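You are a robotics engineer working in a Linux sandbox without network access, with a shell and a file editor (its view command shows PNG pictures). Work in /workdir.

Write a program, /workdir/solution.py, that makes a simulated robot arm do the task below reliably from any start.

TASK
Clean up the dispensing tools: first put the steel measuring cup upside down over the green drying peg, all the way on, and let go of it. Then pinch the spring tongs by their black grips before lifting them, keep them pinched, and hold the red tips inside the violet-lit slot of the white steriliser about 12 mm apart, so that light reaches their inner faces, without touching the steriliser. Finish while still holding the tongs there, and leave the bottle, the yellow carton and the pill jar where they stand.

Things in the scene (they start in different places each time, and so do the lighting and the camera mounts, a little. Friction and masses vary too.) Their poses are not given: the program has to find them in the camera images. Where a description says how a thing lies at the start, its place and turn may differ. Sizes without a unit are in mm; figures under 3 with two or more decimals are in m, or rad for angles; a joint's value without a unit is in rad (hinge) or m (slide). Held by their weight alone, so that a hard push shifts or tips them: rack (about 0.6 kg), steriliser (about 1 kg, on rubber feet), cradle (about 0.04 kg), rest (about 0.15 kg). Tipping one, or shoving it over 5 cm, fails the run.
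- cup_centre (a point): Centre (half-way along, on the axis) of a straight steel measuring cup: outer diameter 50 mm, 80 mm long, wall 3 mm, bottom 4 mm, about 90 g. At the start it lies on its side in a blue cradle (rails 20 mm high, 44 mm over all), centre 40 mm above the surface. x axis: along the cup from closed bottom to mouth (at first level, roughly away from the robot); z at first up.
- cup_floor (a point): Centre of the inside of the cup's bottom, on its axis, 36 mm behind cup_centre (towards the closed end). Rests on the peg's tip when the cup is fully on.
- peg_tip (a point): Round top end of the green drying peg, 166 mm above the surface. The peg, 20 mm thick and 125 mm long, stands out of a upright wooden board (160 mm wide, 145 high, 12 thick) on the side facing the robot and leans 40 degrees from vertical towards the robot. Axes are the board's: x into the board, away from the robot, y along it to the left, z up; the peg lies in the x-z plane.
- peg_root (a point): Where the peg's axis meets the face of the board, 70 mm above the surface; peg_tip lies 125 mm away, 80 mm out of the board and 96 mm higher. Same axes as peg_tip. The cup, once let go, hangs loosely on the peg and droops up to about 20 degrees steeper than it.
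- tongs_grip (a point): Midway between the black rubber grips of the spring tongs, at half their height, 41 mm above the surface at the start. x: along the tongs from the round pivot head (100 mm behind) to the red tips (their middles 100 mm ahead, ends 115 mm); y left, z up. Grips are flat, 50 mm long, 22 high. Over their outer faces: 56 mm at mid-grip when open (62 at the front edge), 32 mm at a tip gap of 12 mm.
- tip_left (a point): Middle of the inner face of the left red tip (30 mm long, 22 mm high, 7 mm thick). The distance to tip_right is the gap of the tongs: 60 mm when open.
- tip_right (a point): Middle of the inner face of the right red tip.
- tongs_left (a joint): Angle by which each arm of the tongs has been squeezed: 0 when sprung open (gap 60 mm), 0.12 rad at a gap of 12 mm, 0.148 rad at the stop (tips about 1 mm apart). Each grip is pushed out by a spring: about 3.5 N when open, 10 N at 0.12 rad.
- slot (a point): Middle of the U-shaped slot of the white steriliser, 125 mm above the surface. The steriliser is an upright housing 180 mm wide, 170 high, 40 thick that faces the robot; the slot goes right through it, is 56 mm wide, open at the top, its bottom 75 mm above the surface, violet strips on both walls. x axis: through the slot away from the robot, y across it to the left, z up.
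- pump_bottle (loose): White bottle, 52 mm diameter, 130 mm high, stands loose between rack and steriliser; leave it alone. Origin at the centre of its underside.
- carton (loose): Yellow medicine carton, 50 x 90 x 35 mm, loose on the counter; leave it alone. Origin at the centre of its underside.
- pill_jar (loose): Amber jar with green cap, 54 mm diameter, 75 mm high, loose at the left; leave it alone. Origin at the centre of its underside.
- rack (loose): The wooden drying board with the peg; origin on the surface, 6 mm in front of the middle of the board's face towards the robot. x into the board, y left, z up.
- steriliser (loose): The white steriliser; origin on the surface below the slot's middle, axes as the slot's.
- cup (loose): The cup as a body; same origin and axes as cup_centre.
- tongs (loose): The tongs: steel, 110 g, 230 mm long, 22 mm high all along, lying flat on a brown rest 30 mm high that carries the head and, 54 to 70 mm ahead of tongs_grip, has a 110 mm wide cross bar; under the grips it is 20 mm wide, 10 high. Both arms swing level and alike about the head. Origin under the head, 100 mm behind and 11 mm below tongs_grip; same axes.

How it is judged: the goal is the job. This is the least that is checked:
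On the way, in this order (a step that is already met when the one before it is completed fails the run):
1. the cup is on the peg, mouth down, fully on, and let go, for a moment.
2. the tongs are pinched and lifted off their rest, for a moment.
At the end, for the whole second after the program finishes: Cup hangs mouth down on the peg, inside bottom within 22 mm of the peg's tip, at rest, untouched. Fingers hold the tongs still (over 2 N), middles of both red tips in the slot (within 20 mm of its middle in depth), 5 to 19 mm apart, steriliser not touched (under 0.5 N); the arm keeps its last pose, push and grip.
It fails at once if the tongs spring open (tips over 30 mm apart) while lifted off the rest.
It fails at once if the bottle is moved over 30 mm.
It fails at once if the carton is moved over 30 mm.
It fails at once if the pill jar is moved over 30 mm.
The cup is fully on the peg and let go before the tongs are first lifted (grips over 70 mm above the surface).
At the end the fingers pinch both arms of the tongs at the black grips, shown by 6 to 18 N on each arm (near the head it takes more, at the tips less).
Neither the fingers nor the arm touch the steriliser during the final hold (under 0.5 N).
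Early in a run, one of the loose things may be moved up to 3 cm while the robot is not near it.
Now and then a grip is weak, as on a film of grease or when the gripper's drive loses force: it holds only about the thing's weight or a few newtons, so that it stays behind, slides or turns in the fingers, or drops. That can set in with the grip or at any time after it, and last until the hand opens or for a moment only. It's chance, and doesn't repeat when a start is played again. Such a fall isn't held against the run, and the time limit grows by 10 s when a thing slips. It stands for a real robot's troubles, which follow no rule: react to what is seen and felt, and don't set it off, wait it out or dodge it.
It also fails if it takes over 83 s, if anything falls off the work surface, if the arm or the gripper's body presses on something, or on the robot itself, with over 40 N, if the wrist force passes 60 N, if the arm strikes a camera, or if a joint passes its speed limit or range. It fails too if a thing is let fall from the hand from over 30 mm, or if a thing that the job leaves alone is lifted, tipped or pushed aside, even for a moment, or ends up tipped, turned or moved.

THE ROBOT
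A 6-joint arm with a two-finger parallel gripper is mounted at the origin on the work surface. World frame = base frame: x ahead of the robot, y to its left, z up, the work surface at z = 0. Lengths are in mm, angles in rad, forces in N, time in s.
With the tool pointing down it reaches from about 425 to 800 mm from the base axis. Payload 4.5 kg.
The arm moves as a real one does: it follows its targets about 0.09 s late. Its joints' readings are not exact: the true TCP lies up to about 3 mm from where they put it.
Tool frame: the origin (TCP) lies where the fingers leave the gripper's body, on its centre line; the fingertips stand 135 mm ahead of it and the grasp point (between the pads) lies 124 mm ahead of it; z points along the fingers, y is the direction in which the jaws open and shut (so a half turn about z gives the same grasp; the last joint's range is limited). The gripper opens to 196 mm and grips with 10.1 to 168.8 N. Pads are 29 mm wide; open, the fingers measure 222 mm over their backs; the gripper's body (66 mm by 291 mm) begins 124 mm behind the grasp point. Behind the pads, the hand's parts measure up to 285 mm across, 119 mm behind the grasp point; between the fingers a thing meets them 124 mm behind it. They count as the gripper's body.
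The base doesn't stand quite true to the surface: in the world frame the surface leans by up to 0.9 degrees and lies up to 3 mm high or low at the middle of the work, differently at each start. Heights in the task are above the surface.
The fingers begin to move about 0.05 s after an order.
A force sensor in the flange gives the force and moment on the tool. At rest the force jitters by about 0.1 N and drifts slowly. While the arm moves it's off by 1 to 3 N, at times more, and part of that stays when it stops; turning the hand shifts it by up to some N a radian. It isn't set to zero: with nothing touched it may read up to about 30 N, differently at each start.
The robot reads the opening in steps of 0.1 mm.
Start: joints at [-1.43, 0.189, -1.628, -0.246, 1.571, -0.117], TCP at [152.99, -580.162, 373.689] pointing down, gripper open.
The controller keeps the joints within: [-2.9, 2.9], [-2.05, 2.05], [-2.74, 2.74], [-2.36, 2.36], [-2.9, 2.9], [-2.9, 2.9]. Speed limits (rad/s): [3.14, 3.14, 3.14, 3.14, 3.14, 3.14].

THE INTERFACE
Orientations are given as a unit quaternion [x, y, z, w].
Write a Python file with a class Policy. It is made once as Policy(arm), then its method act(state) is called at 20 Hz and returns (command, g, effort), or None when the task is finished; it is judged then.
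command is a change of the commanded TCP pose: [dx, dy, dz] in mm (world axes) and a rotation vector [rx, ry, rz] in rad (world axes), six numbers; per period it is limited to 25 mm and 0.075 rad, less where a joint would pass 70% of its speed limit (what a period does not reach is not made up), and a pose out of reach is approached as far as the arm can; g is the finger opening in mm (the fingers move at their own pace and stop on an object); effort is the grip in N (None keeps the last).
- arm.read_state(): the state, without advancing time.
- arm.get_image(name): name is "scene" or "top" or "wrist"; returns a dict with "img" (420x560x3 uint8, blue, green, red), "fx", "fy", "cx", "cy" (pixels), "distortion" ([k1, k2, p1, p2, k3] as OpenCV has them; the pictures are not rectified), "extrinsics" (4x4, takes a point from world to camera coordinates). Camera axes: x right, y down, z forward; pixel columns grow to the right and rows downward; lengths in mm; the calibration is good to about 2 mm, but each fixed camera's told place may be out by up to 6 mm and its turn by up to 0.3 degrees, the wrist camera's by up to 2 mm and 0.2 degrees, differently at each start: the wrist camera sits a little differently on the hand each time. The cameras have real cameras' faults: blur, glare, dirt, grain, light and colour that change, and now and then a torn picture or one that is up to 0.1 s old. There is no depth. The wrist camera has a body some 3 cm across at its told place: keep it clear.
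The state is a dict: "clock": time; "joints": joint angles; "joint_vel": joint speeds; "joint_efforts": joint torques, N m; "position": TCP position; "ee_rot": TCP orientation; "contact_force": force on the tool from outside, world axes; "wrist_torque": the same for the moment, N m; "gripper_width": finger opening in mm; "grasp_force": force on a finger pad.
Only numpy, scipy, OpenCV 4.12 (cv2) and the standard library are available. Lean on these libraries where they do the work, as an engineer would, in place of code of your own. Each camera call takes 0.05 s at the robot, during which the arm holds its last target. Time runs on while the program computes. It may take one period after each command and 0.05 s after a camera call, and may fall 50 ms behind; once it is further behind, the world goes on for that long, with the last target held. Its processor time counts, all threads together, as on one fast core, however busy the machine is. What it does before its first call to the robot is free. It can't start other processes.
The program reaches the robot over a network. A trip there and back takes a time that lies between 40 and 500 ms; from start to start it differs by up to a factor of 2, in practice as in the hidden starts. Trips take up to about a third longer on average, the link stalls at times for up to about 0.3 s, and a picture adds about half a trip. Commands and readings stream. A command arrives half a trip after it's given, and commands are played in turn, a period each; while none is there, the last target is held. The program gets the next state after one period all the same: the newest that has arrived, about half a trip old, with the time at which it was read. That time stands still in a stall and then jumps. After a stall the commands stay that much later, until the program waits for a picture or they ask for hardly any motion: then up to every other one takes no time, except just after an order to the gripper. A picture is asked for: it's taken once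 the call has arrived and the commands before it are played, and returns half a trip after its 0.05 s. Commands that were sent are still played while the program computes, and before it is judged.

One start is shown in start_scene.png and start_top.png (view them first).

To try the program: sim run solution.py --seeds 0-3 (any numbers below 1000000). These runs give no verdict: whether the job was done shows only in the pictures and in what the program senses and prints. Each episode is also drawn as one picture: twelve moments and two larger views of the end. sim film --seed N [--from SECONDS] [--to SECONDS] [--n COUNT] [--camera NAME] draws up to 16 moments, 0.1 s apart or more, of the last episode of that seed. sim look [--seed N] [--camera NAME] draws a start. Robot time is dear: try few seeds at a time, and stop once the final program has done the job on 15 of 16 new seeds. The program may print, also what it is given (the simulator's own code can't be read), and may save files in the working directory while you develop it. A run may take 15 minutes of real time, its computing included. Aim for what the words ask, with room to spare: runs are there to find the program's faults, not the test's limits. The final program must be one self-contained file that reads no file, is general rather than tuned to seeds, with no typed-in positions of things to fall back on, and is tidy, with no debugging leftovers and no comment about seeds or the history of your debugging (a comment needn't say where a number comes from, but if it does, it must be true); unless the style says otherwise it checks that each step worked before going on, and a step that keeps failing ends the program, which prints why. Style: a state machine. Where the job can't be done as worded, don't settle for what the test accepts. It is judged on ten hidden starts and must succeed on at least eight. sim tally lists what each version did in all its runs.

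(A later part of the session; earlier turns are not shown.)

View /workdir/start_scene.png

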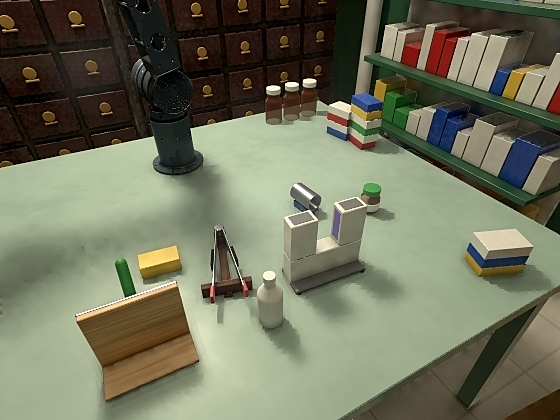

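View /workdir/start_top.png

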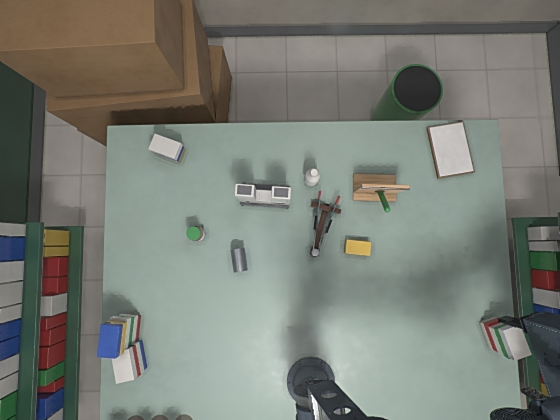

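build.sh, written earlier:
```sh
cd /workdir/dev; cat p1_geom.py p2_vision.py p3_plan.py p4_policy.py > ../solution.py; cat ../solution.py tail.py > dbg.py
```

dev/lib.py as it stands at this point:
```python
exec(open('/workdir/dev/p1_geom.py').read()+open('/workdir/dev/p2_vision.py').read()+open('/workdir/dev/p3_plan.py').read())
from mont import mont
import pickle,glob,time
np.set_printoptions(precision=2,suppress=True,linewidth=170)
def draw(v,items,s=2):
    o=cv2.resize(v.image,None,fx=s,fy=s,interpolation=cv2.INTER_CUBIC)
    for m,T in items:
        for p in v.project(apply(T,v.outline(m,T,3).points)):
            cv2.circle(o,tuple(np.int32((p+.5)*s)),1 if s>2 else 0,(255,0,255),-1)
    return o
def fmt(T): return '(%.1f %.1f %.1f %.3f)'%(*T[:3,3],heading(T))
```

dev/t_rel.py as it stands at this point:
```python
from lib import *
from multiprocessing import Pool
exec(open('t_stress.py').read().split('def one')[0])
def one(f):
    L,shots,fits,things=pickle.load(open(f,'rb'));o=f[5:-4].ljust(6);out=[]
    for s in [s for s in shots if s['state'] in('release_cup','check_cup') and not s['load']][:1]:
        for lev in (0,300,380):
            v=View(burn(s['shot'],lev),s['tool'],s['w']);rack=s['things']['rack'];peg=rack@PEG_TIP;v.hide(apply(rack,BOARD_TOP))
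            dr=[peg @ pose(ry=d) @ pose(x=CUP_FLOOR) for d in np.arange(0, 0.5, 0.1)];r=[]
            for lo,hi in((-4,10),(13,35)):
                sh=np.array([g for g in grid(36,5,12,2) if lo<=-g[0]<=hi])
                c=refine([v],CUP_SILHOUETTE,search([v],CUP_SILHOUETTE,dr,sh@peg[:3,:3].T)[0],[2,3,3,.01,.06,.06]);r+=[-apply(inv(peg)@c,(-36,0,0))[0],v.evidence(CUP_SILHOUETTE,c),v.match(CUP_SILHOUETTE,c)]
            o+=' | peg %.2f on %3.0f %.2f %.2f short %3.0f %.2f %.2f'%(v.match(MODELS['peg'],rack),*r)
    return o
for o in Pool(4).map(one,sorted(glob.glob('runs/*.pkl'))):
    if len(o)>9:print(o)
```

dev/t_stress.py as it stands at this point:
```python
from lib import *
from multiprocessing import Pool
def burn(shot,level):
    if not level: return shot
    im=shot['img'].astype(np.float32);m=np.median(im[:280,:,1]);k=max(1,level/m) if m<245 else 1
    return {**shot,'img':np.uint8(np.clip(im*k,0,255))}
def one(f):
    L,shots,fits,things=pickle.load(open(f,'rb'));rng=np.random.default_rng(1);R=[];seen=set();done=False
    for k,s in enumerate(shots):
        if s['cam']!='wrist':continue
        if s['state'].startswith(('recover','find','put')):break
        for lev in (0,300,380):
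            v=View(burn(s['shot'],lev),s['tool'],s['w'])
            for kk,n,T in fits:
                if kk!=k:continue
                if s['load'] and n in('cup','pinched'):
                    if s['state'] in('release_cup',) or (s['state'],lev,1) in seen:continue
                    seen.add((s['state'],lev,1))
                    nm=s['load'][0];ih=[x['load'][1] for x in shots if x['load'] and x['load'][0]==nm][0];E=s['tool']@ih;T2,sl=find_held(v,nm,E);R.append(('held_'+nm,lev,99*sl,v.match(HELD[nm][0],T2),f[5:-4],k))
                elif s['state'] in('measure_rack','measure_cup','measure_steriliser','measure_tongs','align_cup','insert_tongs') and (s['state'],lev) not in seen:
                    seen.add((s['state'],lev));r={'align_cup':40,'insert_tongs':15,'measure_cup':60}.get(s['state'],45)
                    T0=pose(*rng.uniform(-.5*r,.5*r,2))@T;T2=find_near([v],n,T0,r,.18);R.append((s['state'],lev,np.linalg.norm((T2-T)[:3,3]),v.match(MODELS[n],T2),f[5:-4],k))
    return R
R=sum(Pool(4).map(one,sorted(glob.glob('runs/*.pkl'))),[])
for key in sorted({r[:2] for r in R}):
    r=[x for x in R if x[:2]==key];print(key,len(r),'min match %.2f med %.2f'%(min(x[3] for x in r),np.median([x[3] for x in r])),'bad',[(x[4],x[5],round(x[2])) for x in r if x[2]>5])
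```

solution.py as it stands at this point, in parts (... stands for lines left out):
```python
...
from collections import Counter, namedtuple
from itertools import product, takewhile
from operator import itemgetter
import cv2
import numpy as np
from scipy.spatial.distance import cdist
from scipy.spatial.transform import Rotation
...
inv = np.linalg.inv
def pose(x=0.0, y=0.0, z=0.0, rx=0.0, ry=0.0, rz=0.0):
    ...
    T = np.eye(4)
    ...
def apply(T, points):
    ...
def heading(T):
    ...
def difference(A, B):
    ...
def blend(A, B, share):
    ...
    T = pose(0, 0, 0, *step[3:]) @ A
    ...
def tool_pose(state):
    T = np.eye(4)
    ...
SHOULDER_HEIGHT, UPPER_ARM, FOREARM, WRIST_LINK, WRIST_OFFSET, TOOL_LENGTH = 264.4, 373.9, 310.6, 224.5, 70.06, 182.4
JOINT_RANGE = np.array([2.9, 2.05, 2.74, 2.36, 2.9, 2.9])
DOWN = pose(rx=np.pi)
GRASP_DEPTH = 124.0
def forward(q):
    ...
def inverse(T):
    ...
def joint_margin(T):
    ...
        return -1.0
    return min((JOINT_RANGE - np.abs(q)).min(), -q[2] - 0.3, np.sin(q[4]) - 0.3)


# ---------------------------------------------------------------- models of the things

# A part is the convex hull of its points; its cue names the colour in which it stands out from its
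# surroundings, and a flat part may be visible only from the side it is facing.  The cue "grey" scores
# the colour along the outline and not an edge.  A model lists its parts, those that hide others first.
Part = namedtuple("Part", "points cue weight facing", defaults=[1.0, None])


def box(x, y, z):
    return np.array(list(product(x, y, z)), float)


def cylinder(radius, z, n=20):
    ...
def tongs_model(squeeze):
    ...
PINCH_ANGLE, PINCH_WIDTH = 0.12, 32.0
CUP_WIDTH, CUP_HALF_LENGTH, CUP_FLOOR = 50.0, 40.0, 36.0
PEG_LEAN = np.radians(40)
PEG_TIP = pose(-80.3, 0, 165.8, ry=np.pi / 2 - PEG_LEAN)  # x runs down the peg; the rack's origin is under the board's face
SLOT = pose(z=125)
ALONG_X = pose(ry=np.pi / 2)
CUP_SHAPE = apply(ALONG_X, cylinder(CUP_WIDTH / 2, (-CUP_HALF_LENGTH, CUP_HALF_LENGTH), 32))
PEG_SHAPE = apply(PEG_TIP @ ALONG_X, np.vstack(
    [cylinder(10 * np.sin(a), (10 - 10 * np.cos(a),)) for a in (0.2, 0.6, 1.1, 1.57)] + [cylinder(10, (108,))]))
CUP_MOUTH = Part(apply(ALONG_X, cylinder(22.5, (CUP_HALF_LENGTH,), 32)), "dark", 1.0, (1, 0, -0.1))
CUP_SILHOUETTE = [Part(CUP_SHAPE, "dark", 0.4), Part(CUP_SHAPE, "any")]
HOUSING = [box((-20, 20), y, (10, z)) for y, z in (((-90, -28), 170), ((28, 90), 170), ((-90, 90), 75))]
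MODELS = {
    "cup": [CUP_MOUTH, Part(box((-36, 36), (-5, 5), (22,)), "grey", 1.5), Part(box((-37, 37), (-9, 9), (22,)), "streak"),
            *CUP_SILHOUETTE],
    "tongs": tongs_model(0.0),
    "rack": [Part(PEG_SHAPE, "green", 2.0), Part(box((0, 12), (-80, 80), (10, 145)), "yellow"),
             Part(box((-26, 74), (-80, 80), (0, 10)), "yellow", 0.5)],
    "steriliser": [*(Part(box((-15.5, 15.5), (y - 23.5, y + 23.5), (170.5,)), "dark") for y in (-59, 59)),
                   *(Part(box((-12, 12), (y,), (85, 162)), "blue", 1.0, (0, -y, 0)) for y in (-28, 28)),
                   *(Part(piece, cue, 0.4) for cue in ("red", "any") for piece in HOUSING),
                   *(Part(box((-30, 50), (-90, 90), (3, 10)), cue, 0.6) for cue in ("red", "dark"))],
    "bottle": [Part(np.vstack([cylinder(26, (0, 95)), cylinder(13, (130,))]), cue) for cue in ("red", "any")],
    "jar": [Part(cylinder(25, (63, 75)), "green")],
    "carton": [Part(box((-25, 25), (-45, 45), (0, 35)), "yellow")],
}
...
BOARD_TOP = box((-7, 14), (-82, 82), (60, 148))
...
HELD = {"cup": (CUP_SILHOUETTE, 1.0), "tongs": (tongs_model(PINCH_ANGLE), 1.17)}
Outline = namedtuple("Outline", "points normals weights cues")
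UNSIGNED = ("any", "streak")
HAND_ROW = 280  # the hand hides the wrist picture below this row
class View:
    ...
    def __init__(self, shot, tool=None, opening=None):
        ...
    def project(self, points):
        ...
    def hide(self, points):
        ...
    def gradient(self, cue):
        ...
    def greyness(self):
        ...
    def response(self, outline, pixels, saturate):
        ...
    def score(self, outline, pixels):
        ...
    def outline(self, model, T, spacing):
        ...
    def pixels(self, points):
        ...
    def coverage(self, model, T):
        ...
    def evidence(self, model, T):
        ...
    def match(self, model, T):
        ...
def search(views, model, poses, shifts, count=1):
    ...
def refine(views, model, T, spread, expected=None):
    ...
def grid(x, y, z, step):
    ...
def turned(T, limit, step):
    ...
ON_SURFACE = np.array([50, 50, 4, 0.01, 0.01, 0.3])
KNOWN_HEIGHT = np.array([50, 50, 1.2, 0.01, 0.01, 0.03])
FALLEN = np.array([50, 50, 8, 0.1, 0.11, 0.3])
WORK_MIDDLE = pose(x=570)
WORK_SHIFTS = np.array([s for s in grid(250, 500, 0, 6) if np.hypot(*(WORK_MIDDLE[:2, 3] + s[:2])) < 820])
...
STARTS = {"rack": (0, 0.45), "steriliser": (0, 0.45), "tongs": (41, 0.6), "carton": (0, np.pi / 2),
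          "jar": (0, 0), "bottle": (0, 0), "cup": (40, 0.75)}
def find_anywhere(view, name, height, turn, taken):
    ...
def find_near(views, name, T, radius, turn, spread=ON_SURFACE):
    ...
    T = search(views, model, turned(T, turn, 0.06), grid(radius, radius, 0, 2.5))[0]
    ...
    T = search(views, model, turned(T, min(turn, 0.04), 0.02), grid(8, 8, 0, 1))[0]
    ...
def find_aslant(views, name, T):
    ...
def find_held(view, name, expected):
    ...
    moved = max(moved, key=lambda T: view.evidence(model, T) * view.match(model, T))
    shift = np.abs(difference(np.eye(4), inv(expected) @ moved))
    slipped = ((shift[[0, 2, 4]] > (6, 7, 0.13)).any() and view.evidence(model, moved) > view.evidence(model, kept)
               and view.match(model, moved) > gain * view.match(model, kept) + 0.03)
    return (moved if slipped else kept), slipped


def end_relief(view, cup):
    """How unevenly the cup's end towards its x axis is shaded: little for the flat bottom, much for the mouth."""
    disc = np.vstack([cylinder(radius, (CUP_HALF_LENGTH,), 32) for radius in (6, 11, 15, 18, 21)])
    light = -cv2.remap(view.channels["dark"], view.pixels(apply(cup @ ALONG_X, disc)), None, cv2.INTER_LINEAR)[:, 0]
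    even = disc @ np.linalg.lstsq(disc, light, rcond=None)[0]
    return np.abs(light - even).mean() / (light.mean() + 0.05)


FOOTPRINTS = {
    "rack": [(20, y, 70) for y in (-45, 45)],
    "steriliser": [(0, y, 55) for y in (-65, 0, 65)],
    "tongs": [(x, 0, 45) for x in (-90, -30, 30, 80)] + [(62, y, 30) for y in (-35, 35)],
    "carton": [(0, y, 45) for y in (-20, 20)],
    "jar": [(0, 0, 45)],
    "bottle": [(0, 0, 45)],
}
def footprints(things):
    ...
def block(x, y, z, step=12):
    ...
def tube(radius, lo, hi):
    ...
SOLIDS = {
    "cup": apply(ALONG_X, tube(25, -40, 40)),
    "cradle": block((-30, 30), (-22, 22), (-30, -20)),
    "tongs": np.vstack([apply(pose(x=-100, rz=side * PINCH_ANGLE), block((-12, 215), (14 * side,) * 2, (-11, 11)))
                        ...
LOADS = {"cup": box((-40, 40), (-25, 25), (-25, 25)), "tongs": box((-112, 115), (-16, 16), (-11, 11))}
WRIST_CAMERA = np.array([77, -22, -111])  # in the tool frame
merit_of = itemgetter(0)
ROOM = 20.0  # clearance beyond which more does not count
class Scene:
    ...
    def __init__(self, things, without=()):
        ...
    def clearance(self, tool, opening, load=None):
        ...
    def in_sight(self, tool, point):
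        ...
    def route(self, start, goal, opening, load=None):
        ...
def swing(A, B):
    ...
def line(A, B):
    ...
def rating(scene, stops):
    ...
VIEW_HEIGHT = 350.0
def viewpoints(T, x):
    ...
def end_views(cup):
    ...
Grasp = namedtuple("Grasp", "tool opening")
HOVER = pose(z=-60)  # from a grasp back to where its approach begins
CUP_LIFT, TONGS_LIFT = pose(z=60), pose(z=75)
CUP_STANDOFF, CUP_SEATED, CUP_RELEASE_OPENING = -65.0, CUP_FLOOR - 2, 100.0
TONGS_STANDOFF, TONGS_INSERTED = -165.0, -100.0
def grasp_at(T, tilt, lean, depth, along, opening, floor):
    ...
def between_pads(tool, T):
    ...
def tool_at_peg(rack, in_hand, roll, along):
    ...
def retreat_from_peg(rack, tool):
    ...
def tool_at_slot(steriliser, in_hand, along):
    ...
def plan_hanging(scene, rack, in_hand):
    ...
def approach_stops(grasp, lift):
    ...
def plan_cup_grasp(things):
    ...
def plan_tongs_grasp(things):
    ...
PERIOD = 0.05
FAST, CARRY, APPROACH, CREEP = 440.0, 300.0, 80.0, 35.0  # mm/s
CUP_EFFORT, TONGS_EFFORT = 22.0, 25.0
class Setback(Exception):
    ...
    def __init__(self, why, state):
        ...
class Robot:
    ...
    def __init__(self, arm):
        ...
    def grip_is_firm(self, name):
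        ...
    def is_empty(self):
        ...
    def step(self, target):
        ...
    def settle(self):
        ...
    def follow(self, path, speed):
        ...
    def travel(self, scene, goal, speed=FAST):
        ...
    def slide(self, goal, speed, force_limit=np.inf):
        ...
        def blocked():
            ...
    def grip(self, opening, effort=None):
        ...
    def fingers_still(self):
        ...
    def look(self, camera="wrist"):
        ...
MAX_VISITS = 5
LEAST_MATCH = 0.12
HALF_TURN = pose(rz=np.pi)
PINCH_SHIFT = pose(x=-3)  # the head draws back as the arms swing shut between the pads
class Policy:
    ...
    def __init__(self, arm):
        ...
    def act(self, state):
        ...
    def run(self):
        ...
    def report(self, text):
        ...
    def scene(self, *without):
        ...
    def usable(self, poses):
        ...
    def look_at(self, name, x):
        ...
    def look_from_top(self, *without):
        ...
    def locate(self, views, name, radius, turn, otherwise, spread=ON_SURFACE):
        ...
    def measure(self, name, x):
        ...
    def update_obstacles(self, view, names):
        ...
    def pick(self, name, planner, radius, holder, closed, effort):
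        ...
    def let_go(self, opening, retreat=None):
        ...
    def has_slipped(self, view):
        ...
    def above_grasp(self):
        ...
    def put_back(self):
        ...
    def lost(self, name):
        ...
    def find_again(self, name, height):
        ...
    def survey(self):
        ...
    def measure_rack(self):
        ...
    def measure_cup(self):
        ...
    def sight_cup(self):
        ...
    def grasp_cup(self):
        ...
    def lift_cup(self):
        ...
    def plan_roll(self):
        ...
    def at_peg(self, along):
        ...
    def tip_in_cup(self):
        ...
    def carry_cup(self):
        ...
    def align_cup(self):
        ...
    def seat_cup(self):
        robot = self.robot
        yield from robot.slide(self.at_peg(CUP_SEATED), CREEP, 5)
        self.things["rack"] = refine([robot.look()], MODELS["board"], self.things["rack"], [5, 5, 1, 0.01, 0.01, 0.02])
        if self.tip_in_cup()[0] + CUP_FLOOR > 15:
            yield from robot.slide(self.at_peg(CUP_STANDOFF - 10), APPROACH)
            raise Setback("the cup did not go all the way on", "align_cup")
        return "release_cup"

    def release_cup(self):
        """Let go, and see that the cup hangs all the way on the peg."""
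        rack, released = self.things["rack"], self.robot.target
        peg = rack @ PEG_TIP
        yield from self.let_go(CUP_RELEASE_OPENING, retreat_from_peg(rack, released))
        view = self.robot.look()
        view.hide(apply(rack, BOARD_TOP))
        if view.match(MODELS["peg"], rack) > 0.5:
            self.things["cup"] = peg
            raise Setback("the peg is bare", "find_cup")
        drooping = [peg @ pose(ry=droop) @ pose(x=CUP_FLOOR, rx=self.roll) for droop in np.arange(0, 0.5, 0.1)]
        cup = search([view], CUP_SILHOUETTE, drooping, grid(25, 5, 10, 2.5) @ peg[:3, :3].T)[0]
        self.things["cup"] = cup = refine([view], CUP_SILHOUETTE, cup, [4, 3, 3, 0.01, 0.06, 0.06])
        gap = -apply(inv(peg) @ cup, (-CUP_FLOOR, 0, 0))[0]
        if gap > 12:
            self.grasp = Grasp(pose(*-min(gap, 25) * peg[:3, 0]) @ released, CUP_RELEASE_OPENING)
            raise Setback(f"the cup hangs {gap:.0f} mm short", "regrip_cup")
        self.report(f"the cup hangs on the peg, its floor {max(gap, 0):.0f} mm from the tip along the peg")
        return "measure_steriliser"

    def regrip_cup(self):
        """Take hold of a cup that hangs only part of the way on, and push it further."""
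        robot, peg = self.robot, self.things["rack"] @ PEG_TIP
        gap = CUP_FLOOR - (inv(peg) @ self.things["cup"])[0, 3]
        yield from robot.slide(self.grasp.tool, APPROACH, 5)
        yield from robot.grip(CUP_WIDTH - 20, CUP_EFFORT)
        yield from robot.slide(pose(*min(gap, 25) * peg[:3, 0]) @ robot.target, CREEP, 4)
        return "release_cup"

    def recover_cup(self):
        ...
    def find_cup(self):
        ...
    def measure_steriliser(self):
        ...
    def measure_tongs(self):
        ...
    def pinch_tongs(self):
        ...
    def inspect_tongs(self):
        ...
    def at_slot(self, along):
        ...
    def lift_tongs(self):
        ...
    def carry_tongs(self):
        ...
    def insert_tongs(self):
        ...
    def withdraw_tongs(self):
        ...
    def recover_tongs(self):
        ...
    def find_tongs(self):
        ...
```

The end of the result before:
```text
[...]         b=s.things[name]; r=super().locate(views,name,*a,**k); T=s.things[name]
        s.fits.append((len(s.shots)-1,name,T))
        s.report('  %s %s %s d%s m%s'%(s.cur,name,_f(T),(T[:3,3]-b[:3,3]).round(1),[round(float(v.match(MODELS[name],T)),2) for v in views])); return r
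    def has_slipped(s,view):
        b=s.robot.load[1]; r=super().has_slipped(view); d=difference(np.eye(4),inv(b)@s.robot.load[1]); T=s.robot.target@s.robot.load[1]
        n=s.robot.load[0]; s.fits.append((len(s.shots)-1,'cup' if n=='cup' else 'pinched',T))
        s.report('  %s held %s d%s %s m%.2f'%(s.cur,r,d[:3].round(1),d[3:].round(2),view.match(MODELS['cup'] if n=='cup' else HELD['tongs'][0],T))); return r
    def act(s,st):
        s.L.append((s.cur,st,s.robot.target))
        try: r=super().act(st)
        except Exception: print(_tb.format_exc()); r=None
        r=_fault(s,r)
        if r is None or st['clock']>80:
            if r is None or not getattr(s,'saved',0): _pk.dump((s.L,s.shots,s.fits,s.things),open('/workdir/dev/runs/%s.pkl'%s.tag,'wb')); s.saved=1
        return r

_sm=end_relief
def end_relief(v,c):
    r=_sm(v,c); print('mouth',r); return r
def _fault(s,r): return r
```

```bash
cd /workdir/dev && export OMP_NUM_THREADS=1 && python3 t_rel.py
```

```text
1018   | peg -0.19 on  -1 0.68 0.89 short  14 0.46 0.46 | peg -0.17 on  -3 0.73 0.96 short  14 0.52 0.52 | peg -0.26 on  -1 0.73 0.94 short  14 0.52 0.52
13411  | peg -0.06 on  -3 0.45 0.72 short  16 0.39 0.74 | peg 0.07 on  -5 0.22 0.36 short  24 0.14 0.21 | peg 0.03 on  -2 0.17 0.28 short  30 0.12 0.20
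14177  | peg -0.12 on  -0 0.72 0.96 short  14 0.51 0.64 | peg -0.18 on  -0 0.73 0.98 short  14 0.52 0.66 | peg -0.20 on  -2 0.70 0.94 short  14 0.52 0.66
15768  | peg -0.15 on  -2 0.44 0.69 short  22 0.34 0.63 | peg -0.32 on  -0 0.24 0.38 short  22 0.21 0.31 | peg -0.06 on  -2 0.27 0.42 short  23 0.22 0.33
1790   | peg -0.16 on  -0 0.72 0.96 short  14 0.50 0.64 | peg -0.22 on  -1 0.71 0.95 short  14 0.50 0.64 | peg -0.27 on  -1 0.57 0.76 short  14 0.40 0.51
2332   | peg -0.06 on   2 0.32 0.38 short  25 0.40 0.40 | peg -0.06 on   2 0.32 0.38 short  25 0.40 0.40 | peg -0.06 on   2 0.32 0.38 short  25 0.40 0.40
250    | peg -0.13 on  -4 0.69 0.87 short  16 0.44 0.56 | peg -0.21 on  -4 0.67 0.86 short  20 0.42 0.58 | peg -0.28 on  -5 0.39 0.50 short  16 0.40 0.53
2744   | peg 0.04 on  -0 0.48 0.69 short  15 0.43 0.72 | peg -0.05 on  -0 0.26 0.38 short  15 0.24 0.41 | peg -0.03 on   8 0.04 0.05 short  17 0.03 0.05
3043   | peg -0.09 on  -2 0.53 0.77 short  16 0.45 0.64 | peg -0.26 on  -0 0.31 0.45 short  20 0.27 0.37 | peg -0.01 on  -0 0.20 0.29 short  14 0.18 0.28
3370   | peg -0.27 on  -1 0.53 0.69 short  15 0.31 0.41 | peg -0.20 on  -1 0.63 0.81 short  15 0.40 0.52 | peg -0.42 on  -1 0.66 0.85 short  14 0.43 0.56
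4053   | peg -0.24 on  -1 0.51 0.81 short  20 0.41 0.79 | peg -0.04 on  -0 0.37 0.59 short  20 0.30 0.57 | peg -0.00 on  -2 0.25 0.39 short  20 0.20 0.40
4948   | peg 0.00 on  -1 0.65 0.82 short  16 0.44 0.58 | peg -0.07 on  -3 0.54 0.68 short  14 0.40 0.53 | peg 0.05 on  -4 0.43 0.54 short  14 0.36 0.48
5108   | peg -0.10 on  -2 0.61 0.91 short  26 0.39 0.57 | peg -0.07 on  -4 0.47 0.70 short  18 0.38 0.52 | peg -0.02 on  -4 0.27 0.41 short  18 0.25 0.35
5186   | peg -0.30 on  -2 0.73 0.88 short  12 0.47 0.47 | peg -0.06 on  -2 0.80 0.96 short  12 0.52 0.52 | peg -0.01 on  -2 0.73 0.88 short  14 0.47 0.47
5688   | peg -0.23 on  -2 0.63 0.88 short  14 0.46 0.60 | peg -0.08 on  -2 0.64 0.89 short  14 0.48 0.62 | peg 0.07 on  -2 0.62 0.86 short  14 0.48 0.62
6267   | peg -0.13 on  -1 0.63 0.81 short  14 0.39 0.51 | peg -0.17 on  -1 0.60 0.77 short  14 0.41 0.54 | peg -0.13 on  -1 0.38 0.49 short  14 0.30 0.39
6274   | peg -0.24 on  -2 0.67 0.90 short  14 0.50 0.65 | peg -0.24 on  -2 0.67 0.90 short  14 0.50 0.65 | peg -0.24 on  -2 0.67 0.90 short  14 0.50 0.65
6713   | peg -0.06 on  -0 0.72 0.97 short  14 0.52 0.69 | peg -0.07 on  -0 0.70 0.95 short  13 0.52 0.69 | peg -0.06 on  -1 0.55 0.75 short  13 0.44 0.59
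6910   | peg -0.02 on   0 0.76 0.97 short  14 0.51 0.67 | peg -0.06 on  -0 0.74 0.95 short  14 0.49 0.65 | peg -0.06 on  -0 0.57 0.73 short  14 0.38 0.50
7759   | peg -0.23 on   0 0.73 0.91 short  14 0.51 0.68 | peg -0.24 on   0 0.71 0.90 short  14 0.52 0.69 | peg -0.12 on   0 0.70 0.88 short  14 0.51 0.68
7779   | peg 0.02 on  -0 0.60 0.85 short  14 0.49 0.84 | peg 0.16 on  -0 0.56 0.82 short  14 0.49 0.80 | peg 0.11 on  -0 0.52 0.76 short  18 0.47 0.62
```

```bash
cd /workdir/dev && python3 - <<'E'
def sub(f,a,b):
    s=open(f).read(); assert s.count(a)==1,(f,a,s.count(a)); open(f,'w').write(s.replace(a,b))
sub('p2_vision.py','''def end_relief(''','''def find_hanging(view, peg, roll):
    """The pose of the cup on the peg: all the way on, unless one that is only part of the way on plainly fits better."""
    drooping = [peg @ pose(ry=droop) @ pose(x=CUP_FLOOR, rx=roll) for droop in np.arange(0, 0.5, 0.1)]
    on, short = (refine([view], CUP_SILHOUETTE, search([view], CUP_SILHOUETTE, drooping, shifts @ peg[:3, :3].T)[0],
                        [2, 3, 3, 0.01, 0.06, 0.06])
                 for shifts in (grid(6, 5, 12, 2) - (2, 0, 0), grid(10, 5, 12, 2) - (24, 0, 0)))
    is_short = (view.evidence(CUP_SILHOUETTE, short) > view.evidence(CUP_SILHOUETTE, on)
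                and view.match(CUP_SILHOUETTE, short) > view.match(CUP_SILHOUETTE, on) + 0.12)
    return short if is_short else on


def end_relief(''')
sub('p4_policy.py','''        drooping = [peg @ pose(ry=droop) @ pose(x=CUP_FLOOR, rx=self.roll) for droop in np.arange(0, 0.5, 0.1)]
        cup = search([view], CUP_SILHOUETTE, drooping, grid(25, 5, 10, 2.5) @ peg[:3, :3].T)[0]
        self.things["cup"] = cup = refine([view], CUP_SILHOUETTE, cup, [4, 3, 3, 0.01, 0.06, 0.06])
''','''        self.things["cup"] = cup = find_hanging(view, peg, self.roll)
''')
sub('p4_policy.py','''        yield from robot.slide(pose(*min(gap, 25) * peg[:3, 0]) @ robot.target, CREEP, 4)''','''        yield from robot.slide(pose(*min(gap, 25) * peg[:3, 0]) @ robot.target, CREEP / 3, 4)''')
E
sh build.sh; cat > t_rel2.py <<'E'
from lib import *
import time
exec(open('t_stress.py').read().split('def one')[0])
for f in sorted(glob.glob('runs/*.pkl')):
    L,shots,fits,things=pickle.load(open(f,'rb'));o=f[5:-4].ljust(6)
    for s in [s for s in shots if s['state'] in('release_cup','check_cup') and not s['load']][:1]:
        for lev,off in ((0,0),(300,0),(380,0),(0,22)):
            v=View(burn(s['shot'],lev),s['tool'],s['w']);rack=s['things']['rack'];peg=rack@PEG_TIP@pose(x=off);v.hide(apply(rack,BOARD_TOP))
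            t=time.process_time();c=find_hanging(v,peg,0);t=time.process_time()-t
            o+=' %4.0f (%.2fs)'%(-apply(inv(peg)@c,(-36,0,0))[0],t)
        print(o)
E
export OMP_NUM_THREADS=1; python3 t_rel2.py; cd ..; awk 'length>130{print FILENAME": "FNR": "length}' solution.py; python3 -m pyflakes solution.py
```

```text
1018     -1 (0.14s)   -3 (0.11s)   -1 (0.08s)   21 (0.11s)
13411    -3 (0.13s)   -5 (0.14s)   -2 (0.15s)   19 (0.16s)
14177    -0 (0.14s)   -0 (0.15s)   -2 (0.16s)   22 (0.15s)
15768    -2 (0.14s)   -0 (0.08s)   -2 (0.08s)   20 (0.08s)
1790     -0 (0.08s)   -1 (0.07s)   -1 (0.08s)   22 (0.15s)
2332      2 (0.12s)    2 (0.09s)    2 (0.09s)    4 (0.10s)
250      -4 (0.12s)   -4 (0.10s)   -5 (0.14s)   18 (0.13s)
2744     -0 (0.13s)   -0 (0.13s)    8 (0.13s)    8 (0.15s)
3043     -2 (0.15s)   -0 (0.16s)   -0 (0.14s)   21 (0.15s)
3370     -1 (0.09s)   -1 (0.07s)   -1 (0.08s)   21 (0.09s)
4053     -1 (0.08s)   -0 (0.13s)   -2 (0.11s)   21 (0.15s)
4948     -1 (0.14s)   -3 (0.10s)   -4 (0.14s)   21 (0.14s)
5108     -2 (0.12s)   -4 (0.13s)   -4 (0.09s)   20 (0.13s)
5186     -2 (0.13s)   -2 (0.07s)   -2 (0.07s)   20 (0.08s)
5688     -2 (0.08s)   -2 (0.11s)   -2 (0.15s)   20 (0.15s)
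6267     -1 (0.13s)   -1 (0.12s)   -1 (0.12s)   21 (0.13s)
6274     -2 (0.12s)   -2 (0.11s)   -2 (0.14s)   20 (0.15s)
6713     -0 (0.15s)   -0 (0.09s)   -1 (0.13s)   22 (0.14s)
6910      0 (0.14s)   -0 (0.14s)   -0 (0.14s)   23 (0.15s)
7759      0 (0.10s)    0 (0.08s)    0 (0.07s)   23 (0.08s)
7779     -0 (0.08s)   -0 (0.08s)   -0 (0.07s)   22 (0.08s)
solution.py: 261: 133
```

```bash
cd /workdir && awk 'length>120{print FNR": "length": "$0}' solution.py; python3 - <<'E'
import ast,re,collections
s=open('solution.py').read();t=ast.parse(s)
names=collections.Counter(re.findall(r'[A-Za-z_]\w*',s))
for n in ast.walk(t):
    if isinstance(n,(ast.FunctionDef,ast.ClassDef)) and names[n.name]<2: print('unused def',n.name)
    if isinstance(n,ast.Name) and isinstance(n.ctx,ast.Store) and names[n.id]<2: print('unused',n.id,n.lineno)
    if isinstance(n,ast.alias) and names[(n.asname or n.name)]<2: print('import',n.name)
E
```

```text
133: 124: PEG_TIP = pose(-80.3, 0, 165.8, ry=np.pi / 2 - PEG_LEAN)  # x runs down the peg; the rack's origin is under the board's face
144: 121:     "cup": [CUP_MOUTH, Part(box((-36, 36), (-5, 5), (22,)), "grey", 1.5), Part(box((-37, 37), (-9, 9), (22,)), "streak"),
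236: 126:             result[rows] = across if cue not in UNSIGNED else across * across if saturate else np.abs(across) * (cue == "any")
261: 133:             covers = hulls[:i] + [h for h, _ in takewhile(lambda later: later[1].cue == part.cue, zip(hulls[i + 1:], model[i + 1:]))]
410: 121:     """The pose of the cup on the peg: all the way on, unless one that is only part of the way on plainly fits better."""
631: 123:     for lean, tilt, along, (opening, depth) in product((0, 0.12, -0.12), np.radians([0, 8, -8, 16, -16, 24, -24, 32, -32]),
638: 126:         slot_stops = [(tool_at_slot(things["steriliser"], in_hand, x), PINCH_WIDTH) for x in (TONGS_STANDOFF, TONGS_INSERTED)]
703: 125:         periods = np.max([np.linalg.norm(steps[:, :3], axis=1) / PERIOD / FAST, np.linalg.norm(steps[:, 3:], axis=1) / 0.065,
742: 127:         while abs(self.state["gripper_width"] - before) < min(3, abs(opening - before) - 1) and self.state["clock"] < deadline:
978: 124:         yield from self.pick("cup", plan_cup_grasp, 10 if len(self.views) > 1 else 45, "cradle", CUP_WIDTH - 20, CUP_EFFORT)
unused def act
unused def recover_cup
unused def recover_tongs
unused def find_tongs
```

```bash
cd /workdir/dev && python3 - <<'E'
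def sub(f,a,b):
    s=open(f).read(); assert s.count(a)==1,(f,a,s.count(a)); open(f,'w').write(s.replace(a,b))
sub('p1_geom.py' if 'PEG_TIP = ' in open('p1_geom.py').read() else 'p2_vision.py','''PEG_TIP = pose(-80.3, 0, 165.8, ry=np.pi / 2 - PEG_LEAN)  # x runs down the peg; the rack's origin is under the board's face
''','''# The rack's model has its origin under the board's face; the peg's frame has x running down the peg.
PEG_TIP = pose(-80.3, 0, 165.8, ry=np.pi / 2 - PEG_LEAN)
''')
sub('p2_vision.py','''"grey", 1.5), Part(box((-37, 37), (-9, 9), (22,)), "streak"),
            *CUP_SILHOUETTE],''','''"grey", 1.5),
            Part(box((-37, 37), (-9, 9), (22,)), "streak"), *CUP_SILHOUETTE],''')
sub('p2_vision.py','''            result[rows] = across if cue not in UNSIGNED else across * across if saturate else np.abs(across) * (cue == "any")
''','''            if cue in UNSIGNED:
                across = across * across if saturate else np.abs(across) * (cue == "any")
            result[rows] = across
''')
sub('p2_vision.py','''            covers = hulls[:i] + [h for h, _ in takewhile(lambda later: later[1].cue == part.cue, zip(hulls[i + 1:], model[i + 1:]))]
''','''            alike = len(list(takewhile(lambda later: later.cue == part.cue, model[i:])))
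            covers = hulls[:i] + hulls[i + 1:i + alike]
''')
sub('p2_vision.py','''all the way on, unless one that is only part of the way on plainly fits better.''','''all the way on, unless a pose further up the peg plainly fits better.''')
sub('p2_vision.py','''The cue "grey" scores
# the colour along the outline and not an edge.  A model lists its parts, those that hide others first.''','''The cue "grey" scores
# the colour along the outline and not an edge; "any" and "streak" take an edge of either sign, the
# latter only in searches.  A model lists its parts, those that hide others first.''')
sub('p3_plan.py','''    for lean, tilt, along, (opening, depth) in product((0, 0.12, -0.12), np.radians([0, 8, -8, 16, -16, 24, -24, 32, -32]),
                                                       (0, -8), ((84, 7), (72, 7), (72, 0))):''','''    tilts = np.radians([0, 8, -8, 16, -16, 24, -24, 32, -32])
    for lean, tilt, along, (opening, depth) in product((0, 0.12, -0.12), tilts, (0, -8), ((84, 7), (72, 7), (72, 0))):''')
sub('p3_plan.py','''PINCH_WIDTH) for x in (TONGS_STANDOFF, TONGS_INSERTED)]
        best = max(best, (factor * rating(scene, approach_stops(grasp, TONGS_LIFT) + slot_stops), grasp), key=merit_of)''','''PINCH_WIDTH)
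                      for x in (TONGS_STANDOFF, TONGS_INSERTED)]
        best = max(best, (factor * rating(scene, approach_stops(grasp, TONGS_LIFT) + slot_stops), grasp), key=merit_of)''')
sub('p4_policy.py','''/ PERIOD / FAST, np.linalg.norm(steps[:, 3:], axis=1) / 0.065,
''','''/ PERIOD / FAST,
                          np.linalg.norm(steps[:, 3:], axis=1) / 0.065,
''')
sub('p4_policy.py','''        while abs(self.state["gripper_width"] - before) < min(3, abs(opening - before) - 1) and self.state["clock"] < deadline:''','''        under_way = min(3, abs(opening - before) - 1)
        while abs(self.state["gripper_width"] - before) < under_way and self.state["clock"] < deadline:''')
sub('p4_policy.py','''        yield from self.pick("cup", plan_cup_grasp, 10 if len(self.views) > 1 else 45, "cradle", CUP_WIDTH - 20, CUP_EFFORT)''','''        radius = 10 if len(self.views) > 1 else 45
        yield from self.pick("cup", plan_cup_grasp, radius, "cradle", CUP_WIDTH - 20, CUP_EFFORT)''')
E
sh build.sh; export OMP_NUM_THREADS=1; python3 t_rel2.py | head -5; cd ..; awk 'length>120{print FNR": "length}' solution.py; md5sum solution.py; sim run solution.py --seeds 100-103
```

```text
1018     -1 (0.13s)   -3 (0.13s)   -1 (0.11s)   21 (0.13s)
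13411    -3 (0.07s)   -5 (0.07s)   -2 (0.07s)   19 (0.07s)
14177    -0 (0.07s)   -0 (0.07s)   -2 (0.07s)   22 (0.10s)
15768    -2 (0.12s)   -0 (0.13s)   -2 (0.10s)   20 (0.13s)
1790     -0 (0.10s)   -1 (0.11s)   -1 (0.12s)   22 (0.11s)
4f9b75757ab41cede8996c8e4ed79137  solution.py
seed 100: ran (41.58 s, 2.65 s of it while the program computed)
  peaks (forces smoothed over 0.04 s; joint_speed as a share of its limit): {'wrist_N': 8.48, 'joint_speed': 0.56}
  printed:
     23.9 s  the cup hangs on the peg, its floor 0 mm from the tip along the peg
     40.1 s  done: the tips are 1 mm from the slot's middle, the grips pinched to 32.2 mm with 9.7 N
seed 101: ran (39.68 s, 3.91 s of it while the program computed)
  peaks (forces smoothed over 0.04 s; joint_speed as a share of its limit): {'wrist_N': 5.84, 'joint_speed': 0.56}
  printed:
     22.8 s  the cup hangs on the peg, its floor 0 mm from the tip along the peg
     38.2 s  done: the tips are 0 mm from the slot's middle, the grips pinched to 32.2 mm with 9.4 N
seed 102: ran (39.0 s, 2.59 s of it while the program computed)
  peaks (forces smoothed over 0.04 s; joint_speed as a share of its limit): {'wrist_N': 4.74, 'joint_speed': 0.57}
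  printed:
     23.7 s  the cup hangs on the peg, its floor 0 mm from the tip along the peg
     37.5 s  done: the tips are 1 mm from the slot's middle, the grips pinched to 32.2 mm with 9.2 N
seed 103: ran (37.56 s, 2.82 s of it while the program computed)
  peaks (forces smoothed over 0.04 s; joint_speed as a share of its limit): {'wrist_N': 5.05, 'joint_speed': 0.57}
  printed:
     23.3 s  the cup hangs on the peg, its floor 0 mm from the tip along the peg
     36.1 s  done: the tips are 1 mm from the slot's middle, the grips pinched to 32.2 mm with 9.5 N
seed 100 drawn, picture: /workdir/pics/film_44_100.png
seed 101 drawn, picture: /workdir/pics/film_44_101.png
seed 102 drawn, picture: /workdir/pics/film_44_102.png
seed 103 drawn, picture: /workdir/pics/film_44_103.png
4 run
```

View /workdir/pics/film_44_100.png

View /workdir/pics/film_44_101.png

View /workdir/pics/film_44_102.png

View /workdir/pics/film_44_103.png

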